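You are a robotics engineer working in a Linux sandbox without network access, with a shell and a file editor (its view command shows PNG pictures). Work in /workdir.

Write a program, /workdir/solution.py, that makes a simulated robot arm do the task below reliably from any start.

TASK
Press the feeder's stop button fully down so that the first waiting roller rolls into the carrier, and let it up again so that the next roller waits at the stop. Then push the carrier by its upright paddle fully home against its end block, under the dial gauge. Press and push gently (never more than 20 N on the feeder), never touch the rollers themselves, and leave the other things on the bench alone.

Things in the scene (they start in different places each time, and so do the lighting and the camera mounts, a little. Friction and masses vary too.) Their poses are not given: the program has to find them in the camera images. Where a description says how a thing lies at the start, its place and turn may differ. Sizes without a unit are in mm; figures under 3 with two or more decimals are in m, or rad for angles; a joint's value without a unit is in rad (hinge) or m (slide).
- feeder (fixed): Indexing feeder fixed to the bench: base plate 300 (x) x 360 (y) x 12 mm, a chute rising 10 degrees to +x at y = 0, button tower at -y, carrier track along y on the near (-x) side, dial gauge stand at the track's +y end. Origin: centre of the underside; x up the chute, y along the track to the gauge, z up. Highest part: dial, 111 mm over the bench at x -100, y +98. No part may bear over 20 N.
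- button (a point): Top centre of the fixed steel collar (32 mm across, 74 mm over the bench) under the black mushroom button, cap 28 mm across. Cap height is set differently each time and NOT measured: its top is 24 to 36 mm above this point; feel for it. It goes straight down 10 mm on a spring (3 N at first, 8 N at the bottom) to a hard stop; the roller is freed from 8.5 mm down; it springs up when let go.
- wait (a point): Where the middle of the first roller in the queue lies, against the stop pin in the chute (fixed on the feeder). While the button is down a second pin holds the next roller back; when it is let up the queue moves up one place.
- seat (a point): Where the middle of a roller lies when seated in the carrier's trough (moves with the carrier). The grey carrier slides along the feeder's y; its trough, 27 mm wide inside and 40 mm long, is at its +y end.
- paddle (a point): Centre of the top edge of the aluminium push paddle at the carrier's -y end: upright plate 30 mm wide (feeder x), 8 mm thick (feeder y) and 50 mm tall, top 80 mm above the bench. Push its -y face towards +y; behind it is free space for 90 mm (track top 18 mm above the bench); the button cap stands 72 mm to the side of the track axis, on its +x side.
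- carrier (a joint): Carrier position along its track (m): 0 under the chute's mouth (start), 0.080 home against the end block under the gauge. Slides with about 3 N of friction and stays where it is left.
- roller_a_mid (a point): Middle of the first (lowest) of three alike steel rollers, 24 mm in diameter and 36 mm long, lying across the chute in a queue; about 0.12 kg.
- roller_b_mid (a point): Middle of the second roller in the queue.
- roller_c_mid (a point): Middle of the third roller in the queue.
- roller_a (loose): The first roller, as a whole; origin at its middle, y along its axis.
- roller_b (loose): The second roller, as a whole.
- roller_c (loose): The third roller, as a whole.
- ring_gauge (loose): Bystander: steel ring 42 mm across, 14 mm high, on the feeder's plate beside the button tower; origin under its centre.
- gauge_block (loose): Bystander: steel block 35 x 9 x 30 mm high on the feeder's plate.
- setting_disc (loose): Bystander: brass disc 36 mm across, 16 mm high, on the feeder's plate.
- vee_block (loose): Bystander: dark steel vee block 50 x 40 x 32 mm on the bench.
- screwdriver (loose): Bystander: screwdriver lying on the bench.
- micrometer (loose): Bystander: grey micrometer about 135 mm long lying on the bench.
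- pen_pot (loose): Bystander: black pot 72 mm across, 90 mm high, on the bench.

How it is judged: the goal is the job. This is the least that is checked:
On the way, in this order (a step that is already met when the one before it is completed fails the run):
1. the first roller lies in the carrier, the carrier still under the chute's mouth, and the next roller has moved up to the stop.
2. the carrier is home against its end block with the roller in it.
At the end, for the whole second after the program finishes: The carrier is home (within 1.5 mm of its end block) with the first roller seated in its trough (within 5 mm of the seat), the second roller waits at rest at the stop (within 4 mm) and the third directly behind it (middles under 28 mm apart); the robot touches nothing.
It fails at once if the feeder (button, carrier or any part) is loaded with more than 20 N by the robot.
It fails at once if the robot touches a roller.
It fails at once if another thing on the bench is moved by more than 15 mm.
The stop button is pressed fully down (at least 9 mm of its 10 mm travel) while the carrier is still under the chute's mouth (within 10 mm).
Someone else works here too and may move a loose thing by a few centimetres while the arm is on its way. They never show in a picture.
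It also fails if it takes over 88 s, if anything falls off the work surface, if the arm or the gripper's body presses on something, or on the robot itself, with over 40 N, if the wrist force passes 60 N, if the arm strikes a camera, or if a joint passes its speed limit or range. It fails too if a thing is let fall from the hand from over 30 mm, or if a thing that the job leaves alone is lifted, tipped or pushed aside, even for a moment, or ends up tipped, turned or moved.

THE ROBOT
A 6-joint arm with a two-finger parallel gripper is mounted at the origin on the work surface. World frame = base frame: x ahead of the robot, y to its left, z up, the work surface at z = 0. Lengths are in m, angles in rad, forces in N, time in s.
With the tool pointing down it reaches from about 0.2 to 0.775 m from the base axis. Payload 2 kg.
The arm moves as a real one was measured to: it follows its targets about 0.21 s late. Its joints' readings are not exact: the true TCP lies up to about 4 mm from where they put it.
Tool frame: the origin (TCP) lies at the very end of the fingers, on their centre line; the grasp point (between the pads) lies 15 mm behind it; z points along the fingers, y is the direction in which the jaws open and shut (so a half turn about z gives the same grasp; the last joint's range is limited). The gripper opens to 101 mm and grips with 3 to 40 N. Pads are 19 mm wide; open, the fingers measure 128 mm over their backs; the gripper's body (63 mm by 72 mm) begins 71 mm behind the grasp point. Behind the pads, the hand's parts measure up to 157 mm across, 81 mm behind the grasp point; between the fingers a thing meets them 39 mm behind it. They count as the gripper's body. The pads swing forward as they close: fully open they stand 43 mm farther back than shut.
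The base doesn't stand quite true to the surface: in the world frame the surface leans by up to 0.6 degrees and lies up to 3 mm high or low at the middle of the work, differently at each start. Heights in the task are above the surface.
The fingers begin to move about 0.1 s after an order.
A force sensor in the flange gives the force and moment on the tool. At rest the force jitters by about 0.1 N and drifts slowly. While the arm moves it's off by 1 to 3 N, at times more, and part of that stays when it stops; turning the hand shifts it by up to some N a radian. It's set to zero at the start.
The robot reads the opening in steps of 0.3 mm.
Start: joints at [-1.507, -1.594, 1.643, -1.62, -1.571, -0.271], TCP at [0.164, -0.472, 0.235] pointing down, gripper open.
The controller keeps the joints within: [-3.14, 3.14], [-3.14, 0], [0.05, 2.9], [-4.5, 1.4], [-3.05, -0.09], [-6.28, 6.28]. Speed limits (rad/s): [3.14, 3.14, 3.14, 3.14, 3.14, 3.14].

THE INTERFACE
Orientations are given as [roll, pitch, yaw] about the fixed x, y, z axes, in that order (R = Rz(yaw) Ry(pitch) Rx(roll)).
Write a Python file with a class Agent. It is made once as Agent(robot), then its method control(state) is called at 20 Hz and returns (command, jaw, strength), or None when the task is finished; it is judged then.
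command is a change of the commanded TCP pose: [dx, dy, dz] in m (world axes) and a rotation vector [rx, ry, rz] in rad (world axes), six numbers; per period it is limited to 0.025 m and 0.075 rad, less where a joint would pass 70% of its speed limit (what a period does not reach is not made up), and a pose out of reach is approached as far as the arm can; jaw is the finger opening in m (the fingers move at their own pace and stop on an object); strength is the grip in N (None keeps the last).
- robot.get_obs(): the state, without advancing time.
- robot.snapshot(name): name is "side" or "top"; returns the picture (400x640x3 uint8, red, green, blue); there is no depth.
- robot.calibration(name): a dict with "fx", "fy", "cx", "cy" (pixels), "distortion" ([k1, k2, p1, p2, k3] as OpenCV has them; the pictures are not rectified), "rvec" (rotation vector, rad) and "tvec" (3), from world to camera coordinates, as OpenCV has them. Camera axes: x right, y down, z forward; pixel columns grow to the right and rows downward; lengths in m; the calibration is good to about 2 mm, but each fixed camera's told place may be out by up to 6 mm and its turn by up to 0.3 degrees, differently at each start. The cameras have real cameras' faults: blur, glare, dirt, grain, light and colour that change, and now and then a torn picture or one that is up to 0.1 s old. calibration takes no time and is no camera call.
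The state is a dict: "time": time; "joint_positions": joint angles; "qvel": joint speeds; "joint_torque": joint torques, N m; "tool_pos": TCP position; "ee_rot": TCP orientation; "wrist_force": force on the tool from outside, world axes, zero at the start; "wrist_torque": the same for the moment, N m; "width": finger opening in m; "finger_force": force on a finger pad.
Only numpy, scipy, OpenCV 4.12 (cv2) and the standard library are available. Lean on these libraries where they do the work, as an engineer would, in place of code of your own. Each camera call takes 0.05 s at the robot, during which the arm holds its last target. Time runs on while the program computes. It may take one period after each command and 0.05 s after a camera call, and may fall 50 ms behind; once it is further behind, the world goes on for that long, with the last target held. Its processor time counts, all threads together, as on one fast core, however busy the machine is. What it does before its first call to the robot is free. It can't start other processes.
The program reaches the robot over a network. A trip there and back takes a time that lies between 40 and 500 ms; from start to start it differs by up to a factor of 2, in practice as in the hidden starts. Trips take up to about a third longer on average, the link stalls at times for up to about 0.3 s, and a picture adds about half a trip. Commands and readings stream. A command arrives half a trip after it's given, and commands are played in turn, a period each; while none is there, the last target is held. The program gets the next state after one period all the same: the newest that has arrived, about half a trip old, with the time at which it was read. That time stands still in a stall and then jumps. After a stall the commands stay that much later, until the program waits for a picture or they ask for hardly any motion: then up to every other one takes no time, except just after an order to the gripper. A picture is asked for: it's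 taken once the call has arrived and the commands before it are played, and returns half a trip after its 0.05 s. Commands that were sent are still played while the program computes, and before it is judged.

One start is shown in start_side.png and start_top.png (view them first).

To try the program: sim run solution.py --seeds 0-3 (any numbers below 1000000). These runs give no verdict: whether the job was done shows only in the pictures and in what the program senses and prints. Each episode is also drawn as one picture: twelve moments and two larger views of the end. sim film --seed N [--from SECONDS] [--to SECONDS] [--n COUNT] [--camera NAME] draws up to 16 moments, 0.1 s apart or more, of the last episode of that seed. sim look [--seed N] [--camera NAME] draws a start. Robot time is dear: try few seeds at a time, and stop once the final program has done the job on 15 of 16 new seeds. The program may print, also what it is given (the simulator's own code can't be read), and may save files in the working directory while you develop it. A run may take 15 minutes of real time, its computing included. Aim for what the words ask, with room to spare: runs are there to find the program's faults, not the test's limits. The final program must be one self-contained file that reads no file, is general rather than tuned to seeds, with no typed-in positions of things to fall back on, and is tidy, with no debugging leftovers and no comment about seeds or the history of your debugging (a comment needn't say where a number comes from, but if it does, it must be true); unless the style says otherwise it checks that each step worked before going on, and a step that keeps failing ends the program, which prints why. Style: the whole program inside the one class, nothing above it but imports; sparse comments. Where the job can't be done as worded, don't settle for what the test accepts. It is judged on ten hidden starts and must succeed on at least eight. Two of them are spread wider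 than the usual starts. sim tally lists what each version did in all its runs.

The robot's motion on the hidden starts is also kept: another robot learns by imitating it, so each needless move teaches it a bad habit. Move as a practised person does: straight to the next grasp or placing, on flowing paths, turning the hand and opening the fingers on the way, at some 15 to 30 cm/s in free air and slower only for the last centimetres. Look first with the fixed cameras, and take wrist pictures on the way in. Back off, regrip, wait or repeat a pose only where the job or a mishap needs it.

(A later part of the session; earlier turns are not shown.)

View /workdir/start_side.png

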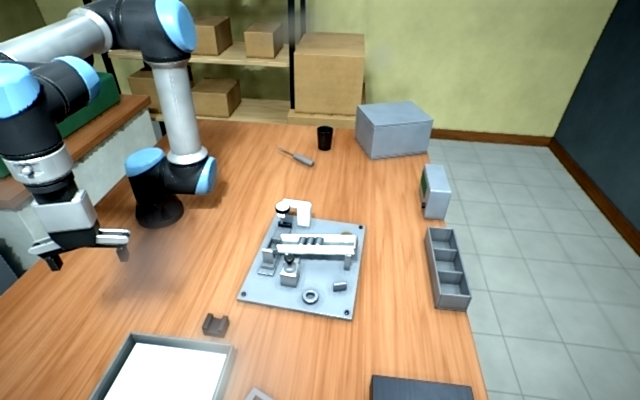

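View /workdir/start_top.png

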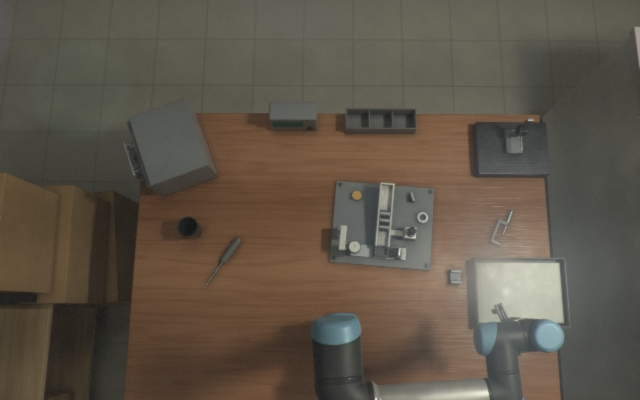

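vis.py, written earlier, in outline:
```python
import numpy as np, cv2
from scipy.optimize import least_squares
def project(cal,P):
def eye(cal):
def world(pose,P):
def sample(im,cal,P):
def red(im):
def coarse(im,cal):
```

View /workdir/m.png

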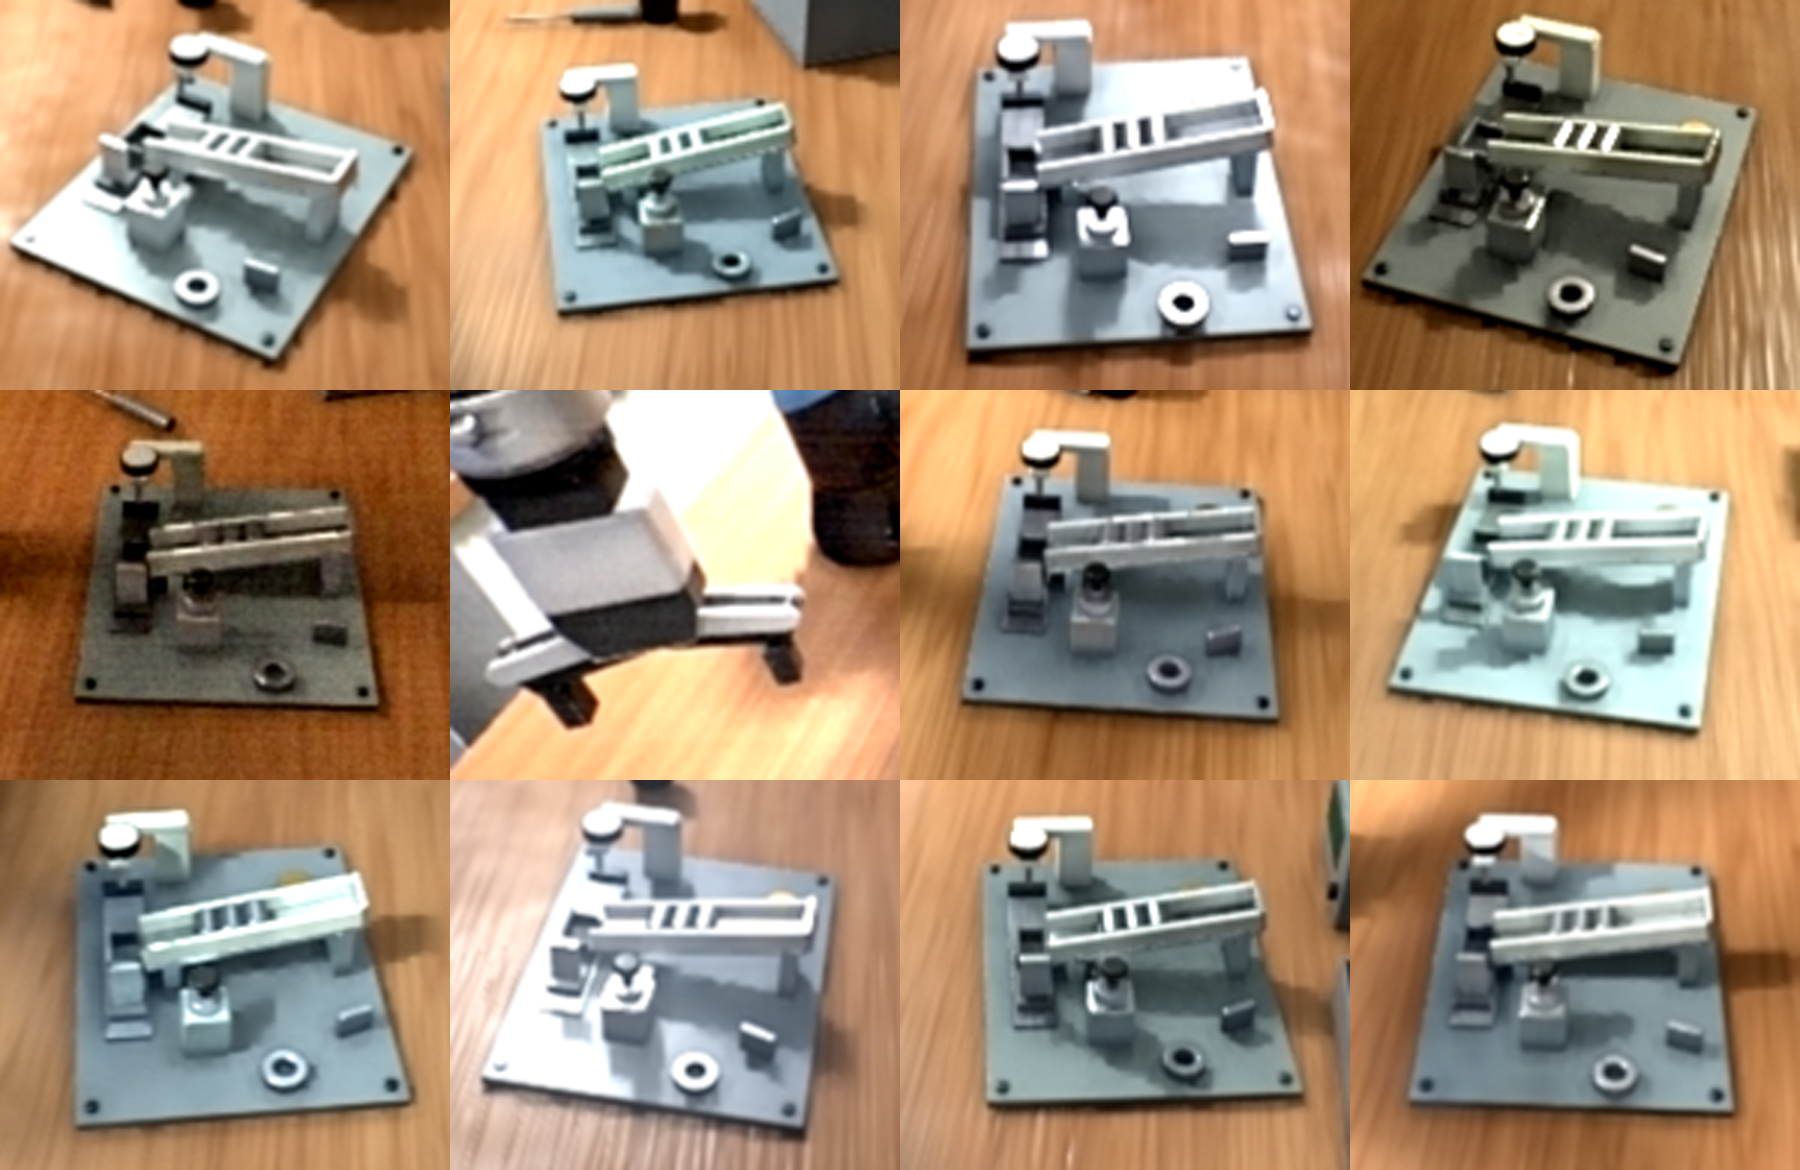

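```bash
cd /workdir; cat > t4.py <<'E'
from vis import *
import pickle,time
def box(x0,x1,y0,y1,z0,z1):
    L=[]
    for z in (z0,z1): L.append([[x0,y0,z],[x1,y0,z],[x1,y1,z],[x0,y1,z],[x0,y0,z]])
    return L
def circ(x,y,z,r): 
    a=np.linspace(0,6.283,30); return [np.c_[x+r*np.cos(a),y+r*np.sin(a),z+0*a]]
M=box(-150,150,-180,180,0,12)+box(-115,-85,-62,-54,30,80)+circ(-28,-95,74,16)+circ(-28,-95,104,14)+circ(-100,98,111,20)
for a in(-1,1):
  for b in (-1,1): M+=circ(a*136,b*166,14,6)
zc=66
M+=[[[-84,y,zc],[135,y,zc+219*.1763]] for y in(-25,25)]
T=[]
for i in (0,1):
    d=pickle.load(open(f'data/p00{i}.pkl','rb'));row=[]
    c=coarse(d['top'][0],d['top_cal'])
    for n in ('side','top'):
        cal=d[n+'_cal'];im=np.mean(d[n],0).astype(np.uint8)
        p=fine(im,cal,c[1:])[0]
        o=project(cal,world(p,[0,0,.04])).round().astype(int)-[75,60]
        t=cv2.resize(im[o[1]:o[1]+120,o[0]:o[0]+150,::-1],None,fx=6,fy=6,interpolation=cv2.INTER_CUBIC)
        for L in M:
            uv=(project(cal,world(p,np.array(L)/1000))-o+.5)*6-.5
            cv2.polylines(t,[(uv*16).astype(np.int32)],False,(0,0,255),1,cv2.LINE_AA,4)
        row.append(t)
    T.append(np.hstack(row))
cv2.imwrite('m.png',np.vstack(T))
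E
python3 t4.py
```

View /workdir/m.png

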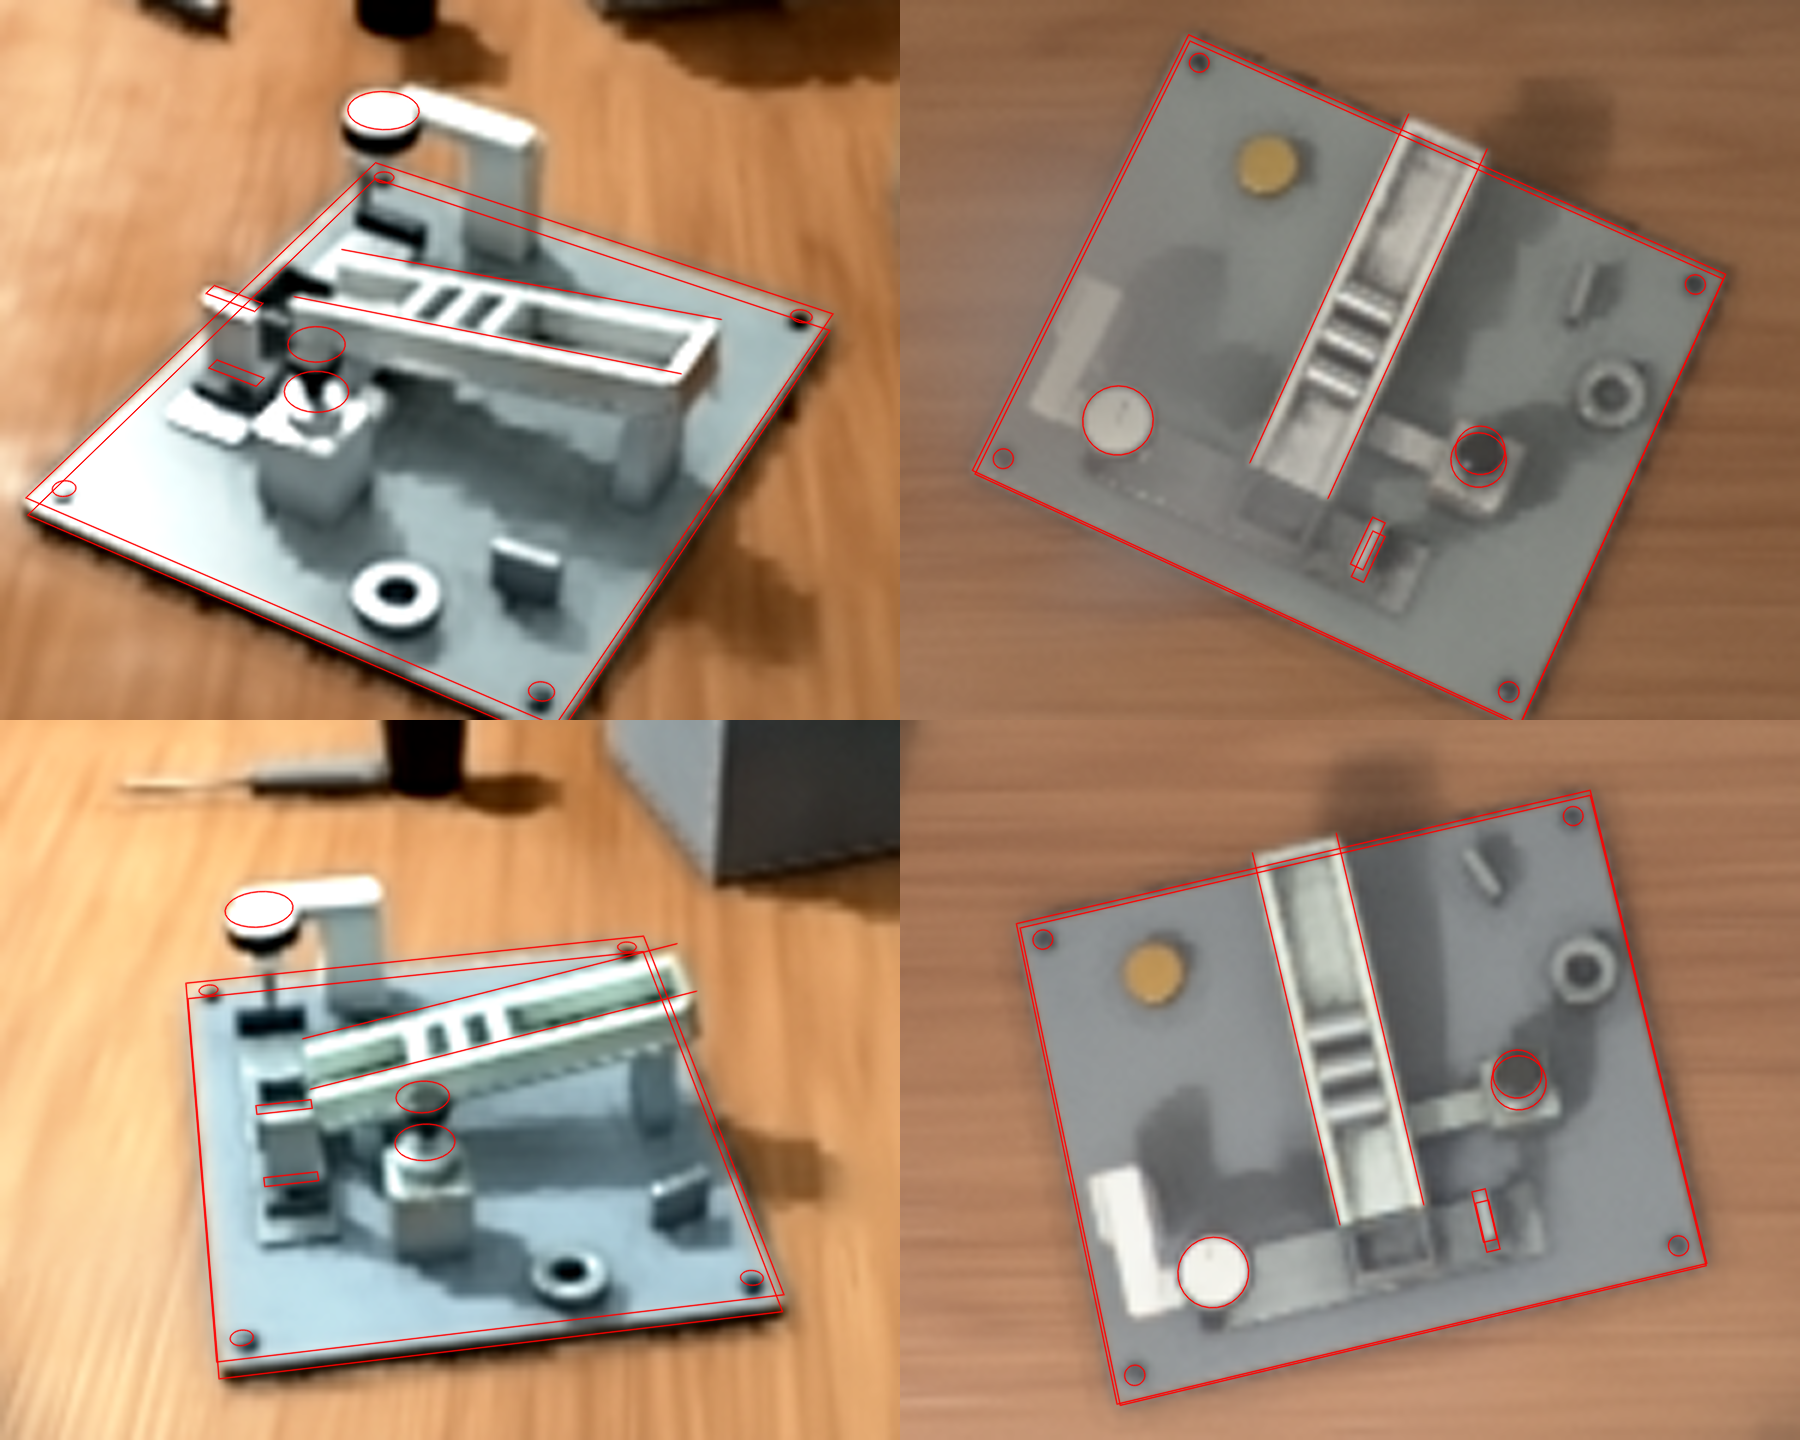

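```bash
cd /workdir; cat > exp.py <<'E'
import numpy as np, cv2, pickle, os, sys
from scipy.spatial.transform import Rotation as Rot
E
cat vis.py >> exp.py; cat >> exp.py <<'E'
class Agent:
    def __init__(s, robot):
        s.r=robot; s.log=[]; s.d={'snaps':[]}; s.phase='look'
        s.fn=f'/workdir/data/e{len(os.listdir("/workdir/data")):03d}.pkl'
        s.g=s.run()
    def control(s,st):
        s.st=st
        if not s.log: s.cmd=np.array(st['tool_pos']); s.yaw=st['ee_rot'][2]
        s.log.append(dict(st,cmd=s.cmd.copy(),phase=s.phase))
        try: p,yaw=next(s.g)
        except StopIteration:
            s.d['log']=s.log; pickle.dump(s.d,open(s.fn,'wb')); print(s.fn); return None
        c=np.r_[p-s.cmd,0,0,yaw-s.yaw]; s.cmd=np.array(p); s.yaw=yaw
        return c,0.,20.
    def go(s,pts,T,yaw=None):
        from math import comb
        P=np.array([s.cmd]+list(pts)); n=len(P)-1; y0=s.yaw; y1=y0 if yaw is None else yaw
        N=int(T*20)
        for i in range(1,N+1):
            u=i/N; u=u**3*(10-15*u+6*u*u)
            yield sum(comb(n,k)*u**k*(1-u)**(n-k)*P[k] for k in range(n+1)), y0+(y1-y0)*u
    def hold(s,T):
        for i in range(int(T*20)): yield s.cmd,s.yaw
    def snap(s):
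        s.d['snaps'].append((s.phase,s.r.snapshot('top'),s.r.snapshot('side'),s.r.get_obs()))
    def F(s,n=1): return np.mean([l['wrist_force'] for l in s.log[-n:]],0)
    def run(s):
        s.snap(); _,top,side,_=s.d['snaps'][0]
        ct,cs=s.d['top_cal'],s.d['side_cal']=s.r.calibration('top'),s.r.calibration('side')
        c=coarse(top,ct); a=fine(top,ct,c[1:])[0]; b=fine(side,cs,a)[0]
        print(a,b); pose=s.d['pose']=np.r_[(a[:2]+b[:2])/2,a[2]]
        W=lambda *p: world(pose,p)
        s.phase='go'
        yield from s.go([W(-.028,-.095,.22),W(-.028,-.095,.125)],3.,pose[2])
        s.phase='hover'; yield from s.hold(.6); s.snap(); yield from s.hold(.3)
        f0=s.F(5); s.phase='feel'
        while s.cmd[2]>.078:
            f=(s.F()-f0)[2]
            if f>11: break
            v=.008 if f<2 else .003 if f<6 else .001
            yield s.cmd-[0,0,v/20],s.yaw
        s.phase='held'; yield from s.hold(.8); s.snap()
        s.phase='up'; yield from s.go([W(-.028,-.095,.13)],1.)
        s.phase='over'; yield from s.go([W(-.104,-.1,.13),W(-.104,-.1,.065)],1.5)
        s.phase='behind'; yield from s.hold(.6); s.snap(); yield from s.hold(.3)
        f0=s.F(5); ax=W(0,1,0)-W(0,0,0); s.phase='push'; d=0; dc=None
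        while d<.125:
            f=-(s.F()-f0)@ax
            if f>2 and dc is None: dc=d; print('contact',d)
            if f>9: break
            v=.012 if dc is None else .03 if d<dc+.06 else .005 if d<dc+.07 else .0015
            d+=v/20
            yield s.cmd+ax*v/20,s.yaw
        print('end',d,f)
        s.phase='home'; yield from s.hold(.8); s.snap()
        s.phase='off'; yield from s.go([s.cmd-ax*.025,s.cmd-ax*.025+[0,0,.07]],1.2)
        yield from s.hold(.5); s.snap()
E
sim run exp.py --seeds 1; ls pics
```

```text
seed 1: ran (33.77 s, 0.07 s of it while the program computed)
  peaks (forces smoothed over 0.04 s; joint_speed as a share of its limit): {'wrist_N': 16.24, 'joint_speed': 0.39}
  printed:
    [0.53681902 0.17482133 0.21426089] [0.54241232 0.16241557 0.20828513]
    contact 0.025799999999999997
    end 0.10277500000000057 9.286243790815925
    /workdir/data/e002.pkl
seed 1 drawn, picture: /workdir/pics/film_3_1.png
1 run
film_3_1.png
look_1.png
look_2.png
```

View /workdir/pics/film_3_1.png

```bash
cd /workdir; python3 -c "import matplotlib" ; cat > dump.py <<'E'
import pickle,sys,numpy as np
from vis import *
d=pickle.load(open(sys.argv[1],'rb')); p=d['pose']
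loc=lambda v:world((0,0,-p[2]),v)
np.set_printoptions(precision=2,suppress=True,floatmode='fixed',linewidth=200)
step=int(sys.argv[2]); ph=sys.argv[3:]
for i,l in enumerate(d['log']):
    if i%step==0 and (not ph or l['phase'] in ph):
        print(i,l['phase'],'%.2f'%l['time'],loc(l['cmd']-[p[0],p[1],0])*1e3,loc(l['tool_pos']-[p[0],p[1],0])*1e3,loc(l['wrist_force']),loc(l['wrist_torque'])*10,'%.1f'%(l['width']*1e3))
E
python3 dump.py data/e002.pkl 3
```

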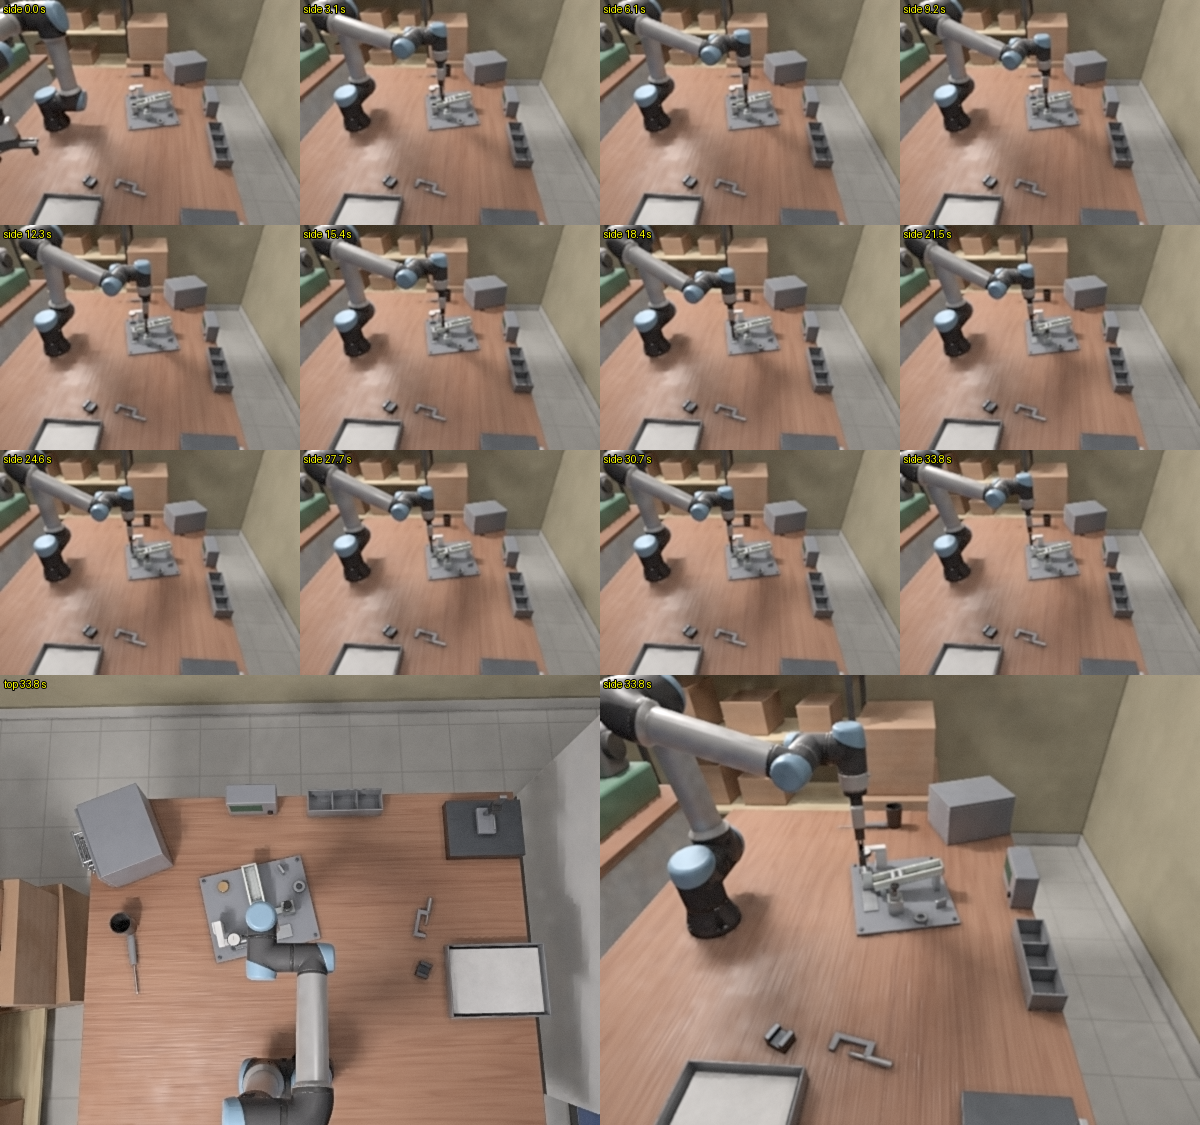

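```text
0 look 0.00 [-503.00 -546.39  234.99] [-503.00 -546.39  234.99] [0.00 0.00 0.00] [0.06 0.02 0.02] 100.9
3 go 0.80 [-501.90 -545.35  234.96] [-503.00 -546.39  234.99] [ 0.05  0.03 -0.05] [ 0.05  0.04 -0.07] 100.9
6 go 0.95 [-494.90 -538.70  234.73] [-502.99 -546.40  235.01] [-0.11  0.29  0.01] [ 0.19  0.16 -0.04] 100.1
9 go 1.08 [-478.05 -522.69  234.14] [-502.54 -545.94  234.96] [-0.09 -0.15  0.32] [-0.30  0.24  0.02] 90.0
12 go 1.24 [-449.57 -495.62  232.99] [-498.55 -542.14  234.74] [ 0.10  0.10 -0.54] [-0.48  0.53  0.09] 70.4
15 go 1.39 [-409.75 -457.78  231.03] [-487.23 -531.58  234.41] [ 0.14 -0.47  0.33] [-0.84  0.84  0.01] 45.7
18 go 1.52 [-360.70 -411.17  227.98] [-468.67 -514.37  233.83] [ 0.42 -0.00  0.02] [-0.66  0.67  0.17] 27.1
21 go 1.69 [-305.86 -359.05  223.52] [-434.43 -482.86  232.51] [ 0.14 -0.06  0.23] [-0.73  0.62  0.11] 5.9
24 go 1.85 [-249.30 -305.30  217.41] [-390.68 -442.77  230.23] [1.01 0.47 1.80] [-0.62  0.67  0.09] -0.0
27 go 1.99 [-195.10 -253.80  209.55] [-343.38 -399.34  226.95] [0.62 1.04 0.30] [-0.28  0.09  0.18] -0.0
30 go 2.13 [-146.75 -207.85  200.00] [-293.23 -352.59  222.39] [ 0.23  2.87 -0.46] [ 0.06 -0.01  0.18] -0.0
33 go 2.30 [-106.63 -169.73  189.06] [-233.90 -296.63  215.30] [2.57 1.60 0.39] [ 0.12 -0.28  0.26] -0.0
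36 go 2.44 [ -75.86 -140.49  177.25] [-185.92 -250.66  207.68] [1.83 2.06 0.08] [ 0.53 -0.56  0.51] -0.0
39 go 2.59 [ -54.27 -119.96  165.26] [-140.93 -206.87  198.02] [ 2.78  3.93 -0.29] [ 0.77 -0.65  0.53] -0.0
42 go 2.74 [ -40.63 -107.00  153.86] [-103.99 -170.41  186.96] [2.57 2.38 1.12] [ 0.87 -0.82  0.62] -0.0
45 go 2.89 [-33.09 -99.84 143.81] [ -75.89 -142.47  175.11] [2.19 4.40 0.34] [ 0.84 -0.76  0.62] -0.0
48 go 3.04 [-29.59 -96.51 135.74] [ -56.30 -122.92  163.24] [ 2.59  3.97 -0.36] [ 0.81 -0.71  0.83] -0.0
51 go 3.18 [-28.34 -95.32 130.00] [ -44.46 -111.14  152.78] [ 2.36  4.46 -0.24] [ 0.64 -0.54  0.75] -0.0
54 go 3.34 [-28.03 -95.03 126.62] [ -37.03 -103.75  142.68] [ 2.01  4.86 -0.66] [ 0.43 -0.36  0.82] -0.0
57 go 3.48 [-28.00 -95.00 125.22] [ -33.81 -100.58  135.63] [ 3.31  5.03 -0.43] [ 0.48 -0.32  0.95] -0.0
60 go 3.65 [-28.00 -95.00 125.00] [-32.34 -99.11 129.86] [ 1.95  4.91 -0.37] [ 0.32 -0.15  0.87] -0.0
63 hover 3.79 [-28.00 -95.00 125.00] [-31.95 -98.71 127.13] [ 2.46  5.75 -0.44] [ 0.37 -0.04  1.06] -0.0
66 hover 3.92 [-28.00 -95.00 125.00] [-31.82 -98.61 125.96] [2.46 5.10 0.61] [ 0.24 -0.23  0.97] -0.0
69 hover 4.08 [-28.00 -95.00 125.00] [-31.78 -98.58 125.52] [2.13 5.58 0.06] [ 0.33 -0.18  1.11] -0.0
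72 hover 4.25 [-28.00 -95.00 125.00] [-31.77 -98.57 125.43] [ 2.11  5.37 -0.21] [ 0.32 -0.09  0.98] -0.0
75 hover 5.09 [-28.00 -95.00 125.00] [-31.76 -98.57 125.41] [ 1.88  5.43 -0.03] [ 0.34 -0.03  0.97] -0.0
78 hover 5.24 [-28.00 -95.00 125.00] [-31.76 -98.57 125.40] [ 1.72  5.56 -0.11] [ 0.27 -0.07  1.01] -0.0
81 feel 5.38 [-28.00 -95.00 123.80] [-31.76 -98.57 125.40] [1.96 5.53 0.13] [ 0.28 -0.07  0.99] -0.0
84 feel 5.53 [-28.00 -95.00 122.60] [-31.76 -98.57 125.38] [2.21 5.49 0.20] [ 0.27 -0.09  1.03] -0.0
87 feel 5.68 [-28.00 -95.00 121.40] [-31.75 -98.58 124.82] [1.76 5.53 0.12] [ 0.29 -0.09  0.98] -0.0
90 feel 5.83 [-28.00 -95.00 120.20] [-31.76 -98.57 123.79] [2.08 4.92 0.34] [ 0.15 -0.09  0.87] -0.0
93 feel 5.97 [-28.00 -95.00 119.00] [-31.76 -98.57 122.70] [1.13 5.47 0.30] [ 0.27 -0.09  0.94] -0.0
96 feel 6.12 [-28.00 -95.00 117.80] [-31.76 -98.57 121.51] [2.21 5.33 0.04] [ 0.26 -0.15  0.96] -0.0
99 feel 6.29 [-28.00 -95.00 116.60] [-31.76 -98.57 120.18] [ 1.57  5.81 -0.08] [ 0.33 -0.01  1.04] -0.0
102 feel 6.42 [-28.00 -95.00 115.40] [-31.76 -98.57 119.11] [2.04 5.76 0.27] [ 0.26 -0.11  0.93] -0.0
105 feel 6.58 [-28.00 -95.00 114.20] [-31.77 -98.58 117.87] [2.76 5.29 0.17] [ 0.27 -0.10  0.98] -0.0
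108 feel 6.72 [-28.00 -95.00 113.00] [-31.76 -98.57 116.77] [2.61 4.97 0.56] [ 0.22 -0.16  0.93] -0.0
111 feel 6.88 [-28.00 -95.00 111.80] [-31.76 -98.58 115.51] [2.92 5.65 0.09] [ 0.27 -0.16  1.01] -0.0
114 feel 7.03 [-28.00 -95.00 110.60] [-31.76 -98.58 114.31] [3.31 4.87 0.10] [ 0.29 -0.20  0.98] -0.0
117 feel 7.18 [-28.00 -95.00 109.40] [-31.76 -98.58 113.12] [ 1.90  4.97 -0.12] [ 0.30 -0.07  0.92] -0.0
120 feel 7.30 [-28.00 -95.00 108.20] [-31.76 -98.57 112.18] [ 1.86  4.77 -0.09] [ 0.22 -0.08  0.92] -0.0
123 feel 7.48 [-28.00 -95.00 107.00] [-31.77 -98.57 110.71] [1.72 5.35 0.42] [ 0.20 -0.13  0.98] -0.0
126 feel 7.64 [-28.00 -95.00 105.80] [-31.76 -98.58 109.45] [2.51 4.75 0.40] [ 0.29 -0.18  0.97] -0.0
129 feel 7.78 [-28.00 -95.00 104.60] [-31.76 -98.57 108.39] [2.91 4.96 0.97] [ 0.18 -0.25  0.91] -0.0
132 feel 7.93 [-28.00 -95.00 103.40] [-31.76 -98.58 107.11] [2.56 4.55 0.54] [ 0.25 -0.17  0.84] -0.0
135 feel 8.08 [-28.00 -95.00 102.70] [-31.72 -98.63 106.04] [1.80 4.83 3.06] [0.00 2.45 0.90] 0.0
138 feel 8.23 [-28.00 -95.00 102.25] [-31.73 -98.64 104.86] [1.70 5.62 2.91] [0.04 3.44 1.00] 0.0
141 feel 8.37 [-28.00 -95.00 101.80] [-31.73 -98.64 103.96] [0.58 4.61 3.99] [-0.09  3.99  0.89] 0.0
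144 feel 8.54 [-28.00 -95.00 101.35] [-31.72 -98.65 103.23] [0.57 5.16 3.80] [0.02 4.73 0.82] 0.0
147 feel 8.69 [-28.00 -95.00 100.90] [-31.73 -98.65 102.74] [0.26 5.03 4.10] [-0.01  5.18  0.90] 0.0
150 feel 8.83 [-28.00 -95.00 100.45] [-31.73 -98.66 102.32] [0.14 5.28 4.58] [0.01 5.46 0.97] 0.0
153 feel 8.98 [-28.00 -95.00 100.00] [-31.72 -98.66 101.88] [0.10 5.52 4.32] [0.07 5.75 0.95] 0.0
156 feel 9.14 [-28.00 -95.00  99.55] [-31.72 -98.66 101.42] [0.39 4.85 4.79] [-0.08  6.10  0.82] 0.0
159 feel 9.29 [-28.00 -95.00  99.10] [-31.72 -98.67 100.97] [0.18 5.74 4.86] [0.00 6.29 0.92] 0.0
162 feel 9.43 [-28.00 -95.00  98.65] [-31.72 -98.67 100.56] [0.26 5.08 4.77] [-0.00  6.58  0.94] 0.0
165 feel 9.58 [-28.00 -95.00  98.20] [-31.73 -98.67 100.11] [0.14 5.34 5.13] [-0.01  6.69  0.99] 0.0
168 feel 9.73 [-28.00 -95.00  97.85] [-31.71 -98.70  99.72] [0.02 5.35 6.56] [-0.12  7.94  0.93] 0.0
171 feel 9.88 [-28.00 -95.00  97.70] [-31.71 -98.70  99.27] [-0.67  5.17  6.11] [0.02 8.18 0.88] 0.0
174 feel 10.03 [-28.00 -95.00  97.35] [-31.72 -98.69  98.84] [-0.49  4.96  5.56] [-0.05  7.96  0.82] 0.0
177 feel 10.17 [-28.00 -95.00  97.00] [-31.72 -98.70  98.61] [-0.54  4.62  7.22] [-0.89  8.80  0.85] 0.0
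180 feel 10.31 [-28.00 -95.00  96.85] [-31.69 -98.73  98.46] [-0.67  4.85  7.06] [-0.15  9.85  0.89] 0.0
183 feel 10.49 [-28.00 -95.00  96.70] [-31.66 -98.73  98.06] [-0.18  5.01  7.64] [-0.07  8.88  0.87] 0.0
186 feel 10.63 [-28.00 -95.00  96.55] [-31.66 -98.72  97.84] [-0.08  5.10  7.37] [-0.06  9.24  0.89] 0.0
189 feel 10.78 [-28.00 -95.00  96.40] [-31.66 -98.73  97.66] [0.02 5.08 7.48] [-0.08  9.41  0.91] 0.0
192 feel 10.94 [-28.00 -95.00  96.25] [-31.65 -98.73  97.51] [0.02 4.95 7.72] [0.02 9.66 0.86] 0.0
195 feel 11.07 [-28.00 -95.00  96.10] [-31.66 -98.73  97.37] [0.17 4.97 7.59] [-0.10  9.67  0.87] 0.0
198 feel 11.23 [-28.00 -95.00  95.95] [-31.66 -98.73  97.21] [-0.22  4.66  7.64] [-0.12  9.77  0.85] 0.0
201 feel 11.39 [-28.00 -95.00  95.80] [-31.65 -98.74  97.06] [0.22 4.73 7.65] [-0.09  9.94  0.90] 0.0
204 feel 11.54 [-28.00 -95.00  95.65] [-31.66 -98.74  96.91] [-0.14  4.74  7.78] [ 0.03 10.08  0.86] 0.0
207 feel 11.69 [-28.00 -95.00  95.50] [-31.66 -98.74  96.77] [-0.28  4.50  7.61] [-0.06 10.19  0.77] 0.0
210 feel 11.83 [-28.00 -95.00  95.35] [-31.64 -98.76  96.66] [-0.75  4.39  8.52] [-0.23 11.30  0.76] 0.0
213 feel 11.98 [-28.00 -95.00  95.20] [-31.62 -98.79  96.60] [-1.14  4.17  9.79] [-0.32 13.30  0.73] 0.0
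216 feel 12.12 [-28.00 -95.00  95.05] [-31.61 -98.82  96.53] [-1.63  3.98 11.23] [-0.38 14.97  0.75] 0.0
219 held 12.28 [-28.00 -95.00  95.05] [-31.57 -98.85  96.48] [-2.42  4.15 12.73] [-0.44 16.78  0.73] 0.0
222 held 12.44 [-28.00 -95.00  95.05] [-31.55 -98.90  96.42] [-3.10  4.05 14.72] [-0.59 18.80  0.74] 0.0
225 held 12.58 [-28.00 -95.00  95.05] [-31.53 -98.90  96.40] [-3.40  4.40 15.10] [-0.55 19.62  0.76] 0.0
228 held 12.73 [-28.00 -95.00  95.05] [-31.53 -98.90  96.39] [-3.64  4.38 15.66] [-0.52 19.86  0.74] 0.0
231 held 12.88 [-28.00 -95.00  95.05] [-31.54 -98.91  96.38] [-3.53  4.59 15.55] [-0.48 19.89  0.78] 0.0
234 up 13.73 [-28.00 -95.00  95.35] [-31.53 -98.91  96.39] [-3.65  4.47 15.69] [-0.55 19.91  0.65] 0.0
237 up 13.88 [-28.00 -95.00  98.67] [-31.53 -98.92  96.39] [-3.54  4.30 15.74] [-0.55 19.98  0.79] 0.0
240 up 14.03 [-28.00 -95.00 106.14] [-31.57 -98.87  96.47] [-2.74  4.87 13.24] [ 0.04 17.36  0.81] 0.0
243 up 14.17 [-28.00 -95.00 115.78] [-31.71 -98.72  97.23] [-0.11  4.95  7.88] [-0.01  9.47  0.88] 0.0
246 up 14.33 [-28.00 -95.00 124.30] [-31.70 -98.67 102.00] [0.28 4.67 4.64] [0.25 5.58 0.88] 0.0
249 up 14.49 [-28.00 -95.00 129.07] [-31.73 -98.60 109.98] [ 2.37  5.63 -0.26] [ 0.27 -0.04  0.92] -0.0
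252 up 14.63 [-28.00 -95.00 130.00] [-31.70 -98.59 118.22] [ 2.50  5.47 -0.03] [ 0.31 -0.06  1.08] -0.0
255 over 14.77 [-29.30 -95.09 130.00] [-31.67 -98.60 124.63] [ 1.99  5.10 -0.54] [0.27 0.02 0.88] -0.0
258 over 14.93 [-36.55 -95.56 129.78] [-31.70 -98.60 128.90] [1.63 5.81 0.12] [ 0.25 -0.14  0.95] -0.0
261 over 15.09 [-50.77 -96.50 128.27] [-32.28 -98.64 130.05] [2.32 4.28 0.16] [ 0.28 -0.32  0.80] -0.0
264 over 15.23 [-68.59 -97.67 123.45] [-35.80 -98.85 130.18] [ 2.72  5.49 -0.89] [ 0.36 -0.48  0.94] -0.0
267 over 15.36 [-85.00 -98.75 113.75] [-43.16 -99.38 129.82] [3.63 4.48 0.57] [ 0.22 -0.71  0.95] -0.0
270 over 15.52 [-96.34 -99.50  99.72] [ -57.98 -100.42  127.51] [2.20 5.51 0.04] [ 0.24 -0.18  0.97] -0.0
273 over 15.68 [-101.98  -99.87   84.47] [ -75.36 -101.63  121.23] [2.35 5.55 0.43] [0.28 0.02 0.95] -0.0
276 over 15.82 [-103.75  -99.98   72.31] [ -89.82 -102.58  110.65] [ 2.06  5.44 -0.03] [0.22 0.30 0.92] -0.0
279 over 15.98 [-103.99 -100.00   66.11] [-100.09 -103.21   96.00] [1.96 4.78 0.02] [0.20 0.29 0.84] -0.0
282 over 16.12 [-104.00 -100.00   65.00] [-104.69 -103.45   83.67] [ 2.46  4.70 -0.87] [0.30 0.15 0.91] -0.0
285 behind 16.27 [-104.00 -100.00   65.00] [-106.98 -103.54   72.66] [ 2.90  6.02 -0.37] [ 0.28 -0.01  1.09] -0.0
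288 behind 16.43 [-104.00 -100.00   65.00] [-107.58 -103.56   67.55] [2.56 4.17 0.26] [ 0.26 -0.18  0.78] -0.0
291 behind 16.58 [-104.00 -100.00   65.00] [-107.75 -103.55   65.88] [2.31 5.19 0.24] [ 0.28 -0.19  0.90] -0.0
294 behind 16.73 [-104.00 -100.00   65.00] [-107.76 -103.57   65.51] [1.99 5.26 0.79] [ 0.05 -0.23  0.99] -0.0
297 behind 17.60 [-104.00 -100.00   65.00] [-107.76 -103.57   65.41] [1.99 5.24 0.75] [ 0.25 -0.24  0.98] -0.0
300 behind 17.74 [-104.00 -100.00   65.00] [-107.76 -103.57   65.41] [2.00 5.48 0.59] [ 0.26 -0.16  0.94] -0.0
303 push 17.89 [-104.00  -98.20   65.00] [-107.77 -103.58   65.40] [1.77 5.38 0.82] [ 0.23 -0.12  0.97] -0.0
306 push 18.05 [-104.00  -96.40   65.00] [-107.76 -103.47   65.39] [1.97 5.36 0.68] [ 0.19 -0.18  0.88] -0.0
309 push 18.19 [-104.00  -94.60   65.00] [-107.76 -102.69   65.39] [2.35 4.51 1.10] [ 0.11 -0.28  0.80] -0.0
312 push 18.34 [-104.00  -92.80   65.00] [-107.76 -101.16   65.40] [2.40 4.67 0.77] [ 0.16 -0.30  0.81] -0.0
315 push 18.49 [-104.00  -91.00   65.00] [-107.76  -99.46   65.40] [1.72 5.03 0.21] [ 0.20 -0.15  0.85] -0.0
318 push 18.63 [-104.00  -89.20   65.00] [-107.76  -97.83   65.41] [ 2.73  4.86 -0.02] [ 0.20 -0.11  0.88] -0.0
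321 push 18.79 [-104.00  -87.40   65.00] [-107.76  -95.94   65.41] [ 2.54  4.51 -0.46] [0.25 0.01 0.79] -0.0
324 push 18.92 [-104.00  -85.60   65.00] [-107.76  -94.44   65.40] [2.41 4.07 0.32] [ 0.21 -0.15  0.82] -0.0
327 push 19.07 [-104.00  -83.80   65.00] [-107.76  -92.55   65.40] [ 2.29  3.83 -0.27] [ 0.20 -0.04  0.74] -0.0
330 push 19.23 [-104.00  -82.00   65.00] [-107.76  -90.65   65.40] [2.65 4.09 0.05] [ 0.21 -0.18  0.80] -0.0
333 push 19.39 [-104.00  -80.20   65.00] [-107.77  -88.74   65.39] [ 3.30  4.10 -0.61] [ 0.24 -0.11  0.88] -0.0
336 push 19.53 [-104.00  -78.40   65.00] [-107.76  -87.05   65.41] [ 2.44  4.01 -0.50] [ 0.28 -0.01  0.76] -0.0
339 push 19.70 [-104.00  -76.60   65.00] [-107.76  -85.04   65.40] [1.32 4.43 0.26] [ 0.19 -0.06  0.80] -0.0
342 push 19.85 [-104.00  -74.80   65.00] [-107.77  -83.25   65.40] [ 2.20  4.08 -0.49] [ 0.28 -0.03  0.75] -0.0
345 push 19.99 [-104.00  -71.20   65.00] [-107.76  -81.92   65.44] [ 2.26  1.22 -0.93] [-9.84 -0.32  0.85] -0.0
348 push 20.14 [-104.00  -66.70   65.00] [-107.76  -80.13   65.43] [ 2.27  2.10 -0.87] [-9.80 -0.38  0.99] -0.0
351 push 20.29 [-104.00  -62.20   65.00] [-107.75  -77.70   65.44] [ 2.47  1.60 -1.23] [-10.26  -0.33   0.86] -0.0
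354 push 20.43 [-104.00  -57.70   65.00] [-107.73  -74.11   65.45] [ 3.07  1.50 -1.49] [-10.26  -0.39   0.91] -0.0
357 push 20.60 [-104.00  -53.20   65.00] [-107.71  -69.31   65.46] [ 2.07  0.99 -0.26] [-10.32  -0.89   0.80] -0.0
360 push 20.74 [-104.00  -48.70   65.00] [-107.72  -65.10   65.45] [ 2.09  1.47 -0.20] [-10.21  -1.07   0.85] -0.0
363 push 20.90 [-104.00  -44.20   65.00] [-107.70  -60.36   65.46] [ 2.65  0.75 -1.30] [-10.23  -1.23   0.90] -0.0
366 push 21.05 [-104.00  -39.70   65.00] [-107.68  -55.86   65.47] [ 2.75  1.00 -0.57] [-10.31  -1.61   0.76] -0.0
369 push 21.19 [-104.00  -35.20   65.00] [-107.68  -51.62   65.47] [ 3.94  1.38 -0.90] [-10.26  -1.89   0.81] -0.0
372 push 21.34 [-104.00  -30.70   65.00] [-107.66  -47.12   65.47] [ 2.71  1.71 -0.52] [-10.23  -2.25   0.84] -0.0
375 push 21.48 [-104.00  -26.20   65.00] [-107.65  -42.87   65.48] [ 2.63  1.98 -0.50] [-10.22  -2.36   0.85] -0.0
378 push 21.64 [-104.00  -21.70   65.00] [-107.64  -38.11   65.48] [ 3.07  1.62 -0.24] [-10.19  -2.67   0.81] -0.0
381 push 21.77 [-104.00  -17.20   65.00] [-107.63  -34.37   65.48] [ 4.12  1.36 -0.25] [-10.28  -3.03   0.77] -0.0
384 push 21.93 [-104.00  -13.95   65.00] [-107.61  -29.37   65.49] [ 2.64  1.43 -0.75] [-10.26  -3.22   0.68] -0.0
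387 push 22.09 [-104.00  -13.20   65.00] [-107.60  -24.62   65.50] [ 3.86  1.87 -0.14] [-10.25  -3.53   0.89] -0.0
390 push 22.24 [-104.00  -12.45   65.00] [-107.59  -20.44   65.51] [ 4.19  1.48 -0.06] [-9.75 -4.11  0.79] -0.0
393 push 22.40 [-104.00  -11.70   65.00] [-107.59  -18.16   65.50] [ 3.55  2.14 -0.25] [-9.63 -4.33  0.78] -0.0
396 push 22.53 [-104.00  -10.95   65.00] [-107.59  -17.15   65.50] [ 3.54  2.09 -0.19] [-9.65 -4.36  0.85] -0.0
399 push 22.69 [-104.00  -10.20   65.00] [-107.59  -16.27   65.50] [ 3.90  2.00 -0.19] [-9.65 -4.47  0.84] -0.0
402 push 22.85 [-104.00   -9.45   65.00] [-107.58  -15.45   65.50] [ 4.20  1.73 -0.45] [-9.64 -4.60  0.73] -0.0
405 push 22.99 [-104.00   -8.70   65.00] [-107.58  -14.75   65.50] [ 3.97  2.20 -0.09] [-9.63 -4.61  0.77] -0.0
408 push 23.11 [-104.00   -7.95   65.00] [-107.58  -14.16   65.51] [3.77 2.60 0.04] [-9.59 -4.68  0.82] -0.0
411 push 23.29 [-104.00   -7.20   65.00] [-107.58  -13.24   65.50] [ 4.31  1.95 -0.03] [-9.59 -4.72  0.78] -0.0
414 push 23.44 [-104.00   -6.45   65.00] [-107.58  -12.49   65.51] [ 4.24  1.85 -0.70] [-9.56 -4.80  0.75] -0.0
417 push 23.58 [-104.00   -5.70   65.00] [-107.57  -11.78   65.50] [ 4.02  2.50 -0.49] [-9.67 -4.77  0.83] -0.0
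420 push 23.75 [-104.00   -4.95   65.00] [-107.58  -10.95   65.50] [ 4.16  1.93 -0.67] [-9.56 -4.86  0.76] -0.0
423 push 23.90 [-104.00   -4.20   65.00] [-107.57  -10.20   65.51] [ 4.30  1.48 -0.80] [-9.64 -4.84  0.69] -0.0
426 push 24.03 [-104.00   -3.98   65.00] [-107.56   -9.53   65.51] [ 4.37  1.80 -1.03] [-9.62 -4.82  0.76] -0.0
429 push 24.19 [-104.00   -3.75   65.00] [-107.57   -8.75   65.51] [ 3.75  1.95 -0.32] [-9.61 -5.01  0.71] -0.0
432 push 24.33 [-104.00   -3.53   65.00] [-107.56   -8.25   65.51] [ 3.70  1.98 -0.43] [-9.52 -5.09  0.78] -0.0
435 push 24.50 [-104.00   -3.30   65.00] [-107.57   -7.90   65.51] [ 3.80  2.34 -0.87] [-9.60 -4.98  0.79] -0.0
438 push 24.64 [-104.00   -3.08   65.00] [-107.57   -7.67   65.50] [ 4.12  2.05 -0.99] [-9.53 -5.06  0.71] -0.0
441 push 24.79 [-104.00   -2.85   65.00] [-107.56   -7.44   65.51] [ 3.90  2.24 -0.53] [-9.52 -5.07  0.78] -0.0
444 push 24.93 [-104.00   -2.63   65.00] [-107.57   -7.23   65.50] [ 4.07  2.11 -0.62] [-9.51 -5.12  0.75] -0.0
447 push 25.09 [-104.00   -2.40   65.00] [-107.56   -6.99   65.51] [ 4.52  1.74 -0.49] [-9.58 -5.07  0.79] -0.0
450 push 25.23 [-104.00   -2.18   65.00] [-107.57   -6.77   65.50] [ 4.17  2.20 -0.38] [-9.53 -5.12  0.84] -0.0
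453 push 25.38 [-104.00   -1.95   65.00] [-107.57   -6.55   65.51] [ 4.25  2.12 -0.48] [-9.51 -5.10  0.83] -0.0
456 push 25.55 [-104.00   -1.73   65.00] [-107.56   -6.30   65.52] [ 4.29  1.97 -0.99] [-9.52 -5.15  0.76] -0.0
459 push 25.69 [-104.00   -1.50   65.00] [-107.57   -6.09   65.51] [ 4.72  2.26 -0.72] [-9.54 -5.13  0.83] -0.0
462 push 25.85 [-104.00   -1.28   65.00] [-107.56   -5.85   65.52] [ 4.86  2.33 -0.69] [-9.53 -5.18  0.80] -0.0
465 push 26.00 [-104.00   -1.05   65.00] [-107.57   -5.63   65.51] [ 4.68  2.02 -0.53] [-9.49 -5.26  0.80] -0.0
468 push 26.14 [-104.00   -0.83   65.00] [-107.56   -5.42   65.51] [ 4.24  1.61 -1.05] [-9.48 -5.20  0.67] -0.0
471 push 26.30 [-104.00   -0.60   65.00] [-107.55   -5.18   65.52] [ 4.38  1.75 -0.85] [-9.57 -5.18  0.76] -0.0
474 push 26.44 [-104.00   -0.38   65.00] [-107.56   -4.97   65.51] [ 4.33  1.67 -0.99] [-9.55 -5.17  0.72] -0.0
477 push 26.59 [-104.00   -0.15   65.00] [-107.55   -4.74   65.51] [ 4.18  1.82 -1.02] [-9.51 -5.18  0.72] -0.0
480 push 26.75 [-104.00    0.07   65.00] [-107.56   -4.50   65.51] [ 4.04  1.37 -0.91] [-9.60 -5.22  0.70] -0.0
483 push 26.80 [-104.00    0.30   65.00] [-107.55   -4.43   65.52] [ 3.98  1.23 -0.53] [-9.51 -5.30  0.57] -0.0
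486 push 27.03 [-104.00    0.52   65.00] [-107.55   -4.08   65.51] [ 4.15  1.81 -0.88] [-9.49 -5.24  0.70] -0.0
489 push 27.19 [-104.00    0.75   65.00] [-107.56   -3.86   65.51] [ 4.18  1.35 -0.92] [-9.60 -5.26  0.63] -0.0
492 push 27.34 [-104.00    0.97   65.00] [-107.55   -3.60   65.51] [ 4.32  1.50 -1.03] [-9.54 -5.26  0.59] -0.0
495 push 27.49 [-104.00    1.20   65.00] [-107.55   -3.36   65.52] [ 3.84  1.57 -1.34] [-9.56 -5.19  0.72] -0.0
498 push 27.64 [-104.00    1.42   65.00] [-107.56   -3.15   65.51] [ 4.09  1.65 -1.27] [-9.49 -5.14  0.73] -0.0
501 push 27.78 [-104.00    1.65   65.00] [-107.55   -2.94   65.52] [ 3.93  1.85 -0.69] [-9.55 -5.30  0.64] -0.0
504 push 27.95 [-104.00    1.87   65.00] [-107.56   -2.69   65.51] [ 4.01  1.64 -1.14] [-10.80  -5.24   0.80] -0.0
507 push 28.10 [-104.00    2.10   65.00] [-107.55   -2.64   65.53] [ 4.34  0.16 -0.78] [-15.00  -5.05   0.75] -0.0
510 push 28.24 [-104.00    2.32   65.00] [-107.55   -2.58   65.53] [ 4.20 -1.12 -1.06] [-18.99  -4.70   0.76] -0.0
513 push 28.35 [-104.00    2.55   65.00] [-107.55   -2.53   65.54] [ 4.34 -2.14 -0.97] [-21.97  -4.53   0.63] -0.0
516 push 28.53 [-104.00    2.77   65.00] [-107.55   -2.46   65.55] [ 3.88 -3.95 -1.01] [-27.17  -4.08   0.65] -0.0
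519 home 28.68 [-104.00    2.77   65.00] [-107.55   -2.40   65.56] [ 3.93 -4.92 -1.32] [-31.41  -3.71   0.67] -0.0
522 home 28.84 [-104.00    2.77   65.00] [-107.54   -2.33   65.58] [ 3.79 -6.57 -1.24] [-35.70  -3.35   0.63] -0.0
525 home 28.99 [-104.00    2.77   65.00] [-107.56   -2.31   65.58] [ 3.88 -6.96 -1.42] [-37.55  -3.18   0.79] -0.0
528 home 29.13 [-104.00    2.77   65.00] [-107.54   -2.30   65.58] [ 3.92 -7.08 -1.35] [-37.94  -3.12   0.74] -0.0
531 home 29.27 [-104.00    2.77   65.00] [-107.54   -2.31   65.58] [ 3.95 -6.94 -1.32] [-38.06  -3.13   0.65] -0.0
534 off 30.08 [-104.00    2.52   65.00] [-107.54   -2.30   65.58] [ 3.78 -7.01 -1.35] [-38.06  -3.14   0.64] -0.0
537 off 30.26 [-104.00   -0.35   65.29] [-107.54   -2.30   65.58] [ 3.71 -7.14 -1.43] [-38.04  -3.11   0.69] -0.0
540 off 30.40 [-104.00   -6.62   68.08] [-107.54   -2.40   65.57] [ 4.37 -5.83 -1.65] [-35.19  -3.63   0.72] -0.0
543 off 30.56 [-104.00  -13.88   77.48] [-107.63   -3.00   65.61] [ 3.16  5.18 -0.47] [-0.03 -0.66  1.01] -0.0
546 off 30.71 [-104.00  -19.22   94.88] [-107.81   -6.79   67.02] [ 2.31  5.73 -0.07] [ 0.47 -0.10  1.06] -0.0
549 off 30.86 [-104.00  -21.65  115.31] [-107.82  -13.04   72.76] [ 2.58  4.69 -0.28] [ 0.26 -0.24  0.89] -0.0
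552 off 31.02 [-104.00  -22.19  130.12] [-107.71  -19.42   86.20] [ 2.04  3.95 -1.22] [ 0.04 -0.08  0.77] -0.0
555 off 31.17 [-104.00  -22.22  134.90] [-107.50  -23.38  104.21] [ 2.27  4.66 -0.04] [ 0.07 -0.13  0.90] -0.0
558 off 31.31 [-104.00  -22.23  135.00] [-107.42  -25.09  120.27] [ 2.08  5.09 -0.39] [0.17 0.01 0.88] -0.0
561 off 31.46 [-104.00  -22.23  135.00] [-107.52  -25.66  130.57] [2.54 4.94 0.36] [ 0.23 -0.14  0.88] -0.0
564 off 31.60 [-104.00  -22.23  135.00] [-107.66  -25.77  134.09] [1.58 5.41 0.00] [ 0.29 -0.02  0.94] -0.0
Traceback (most recent call last):
  File "<string>", line 1, in <module>
    import matplotlib
ModuleNotFoundError: No module named 'matplotlib'
```

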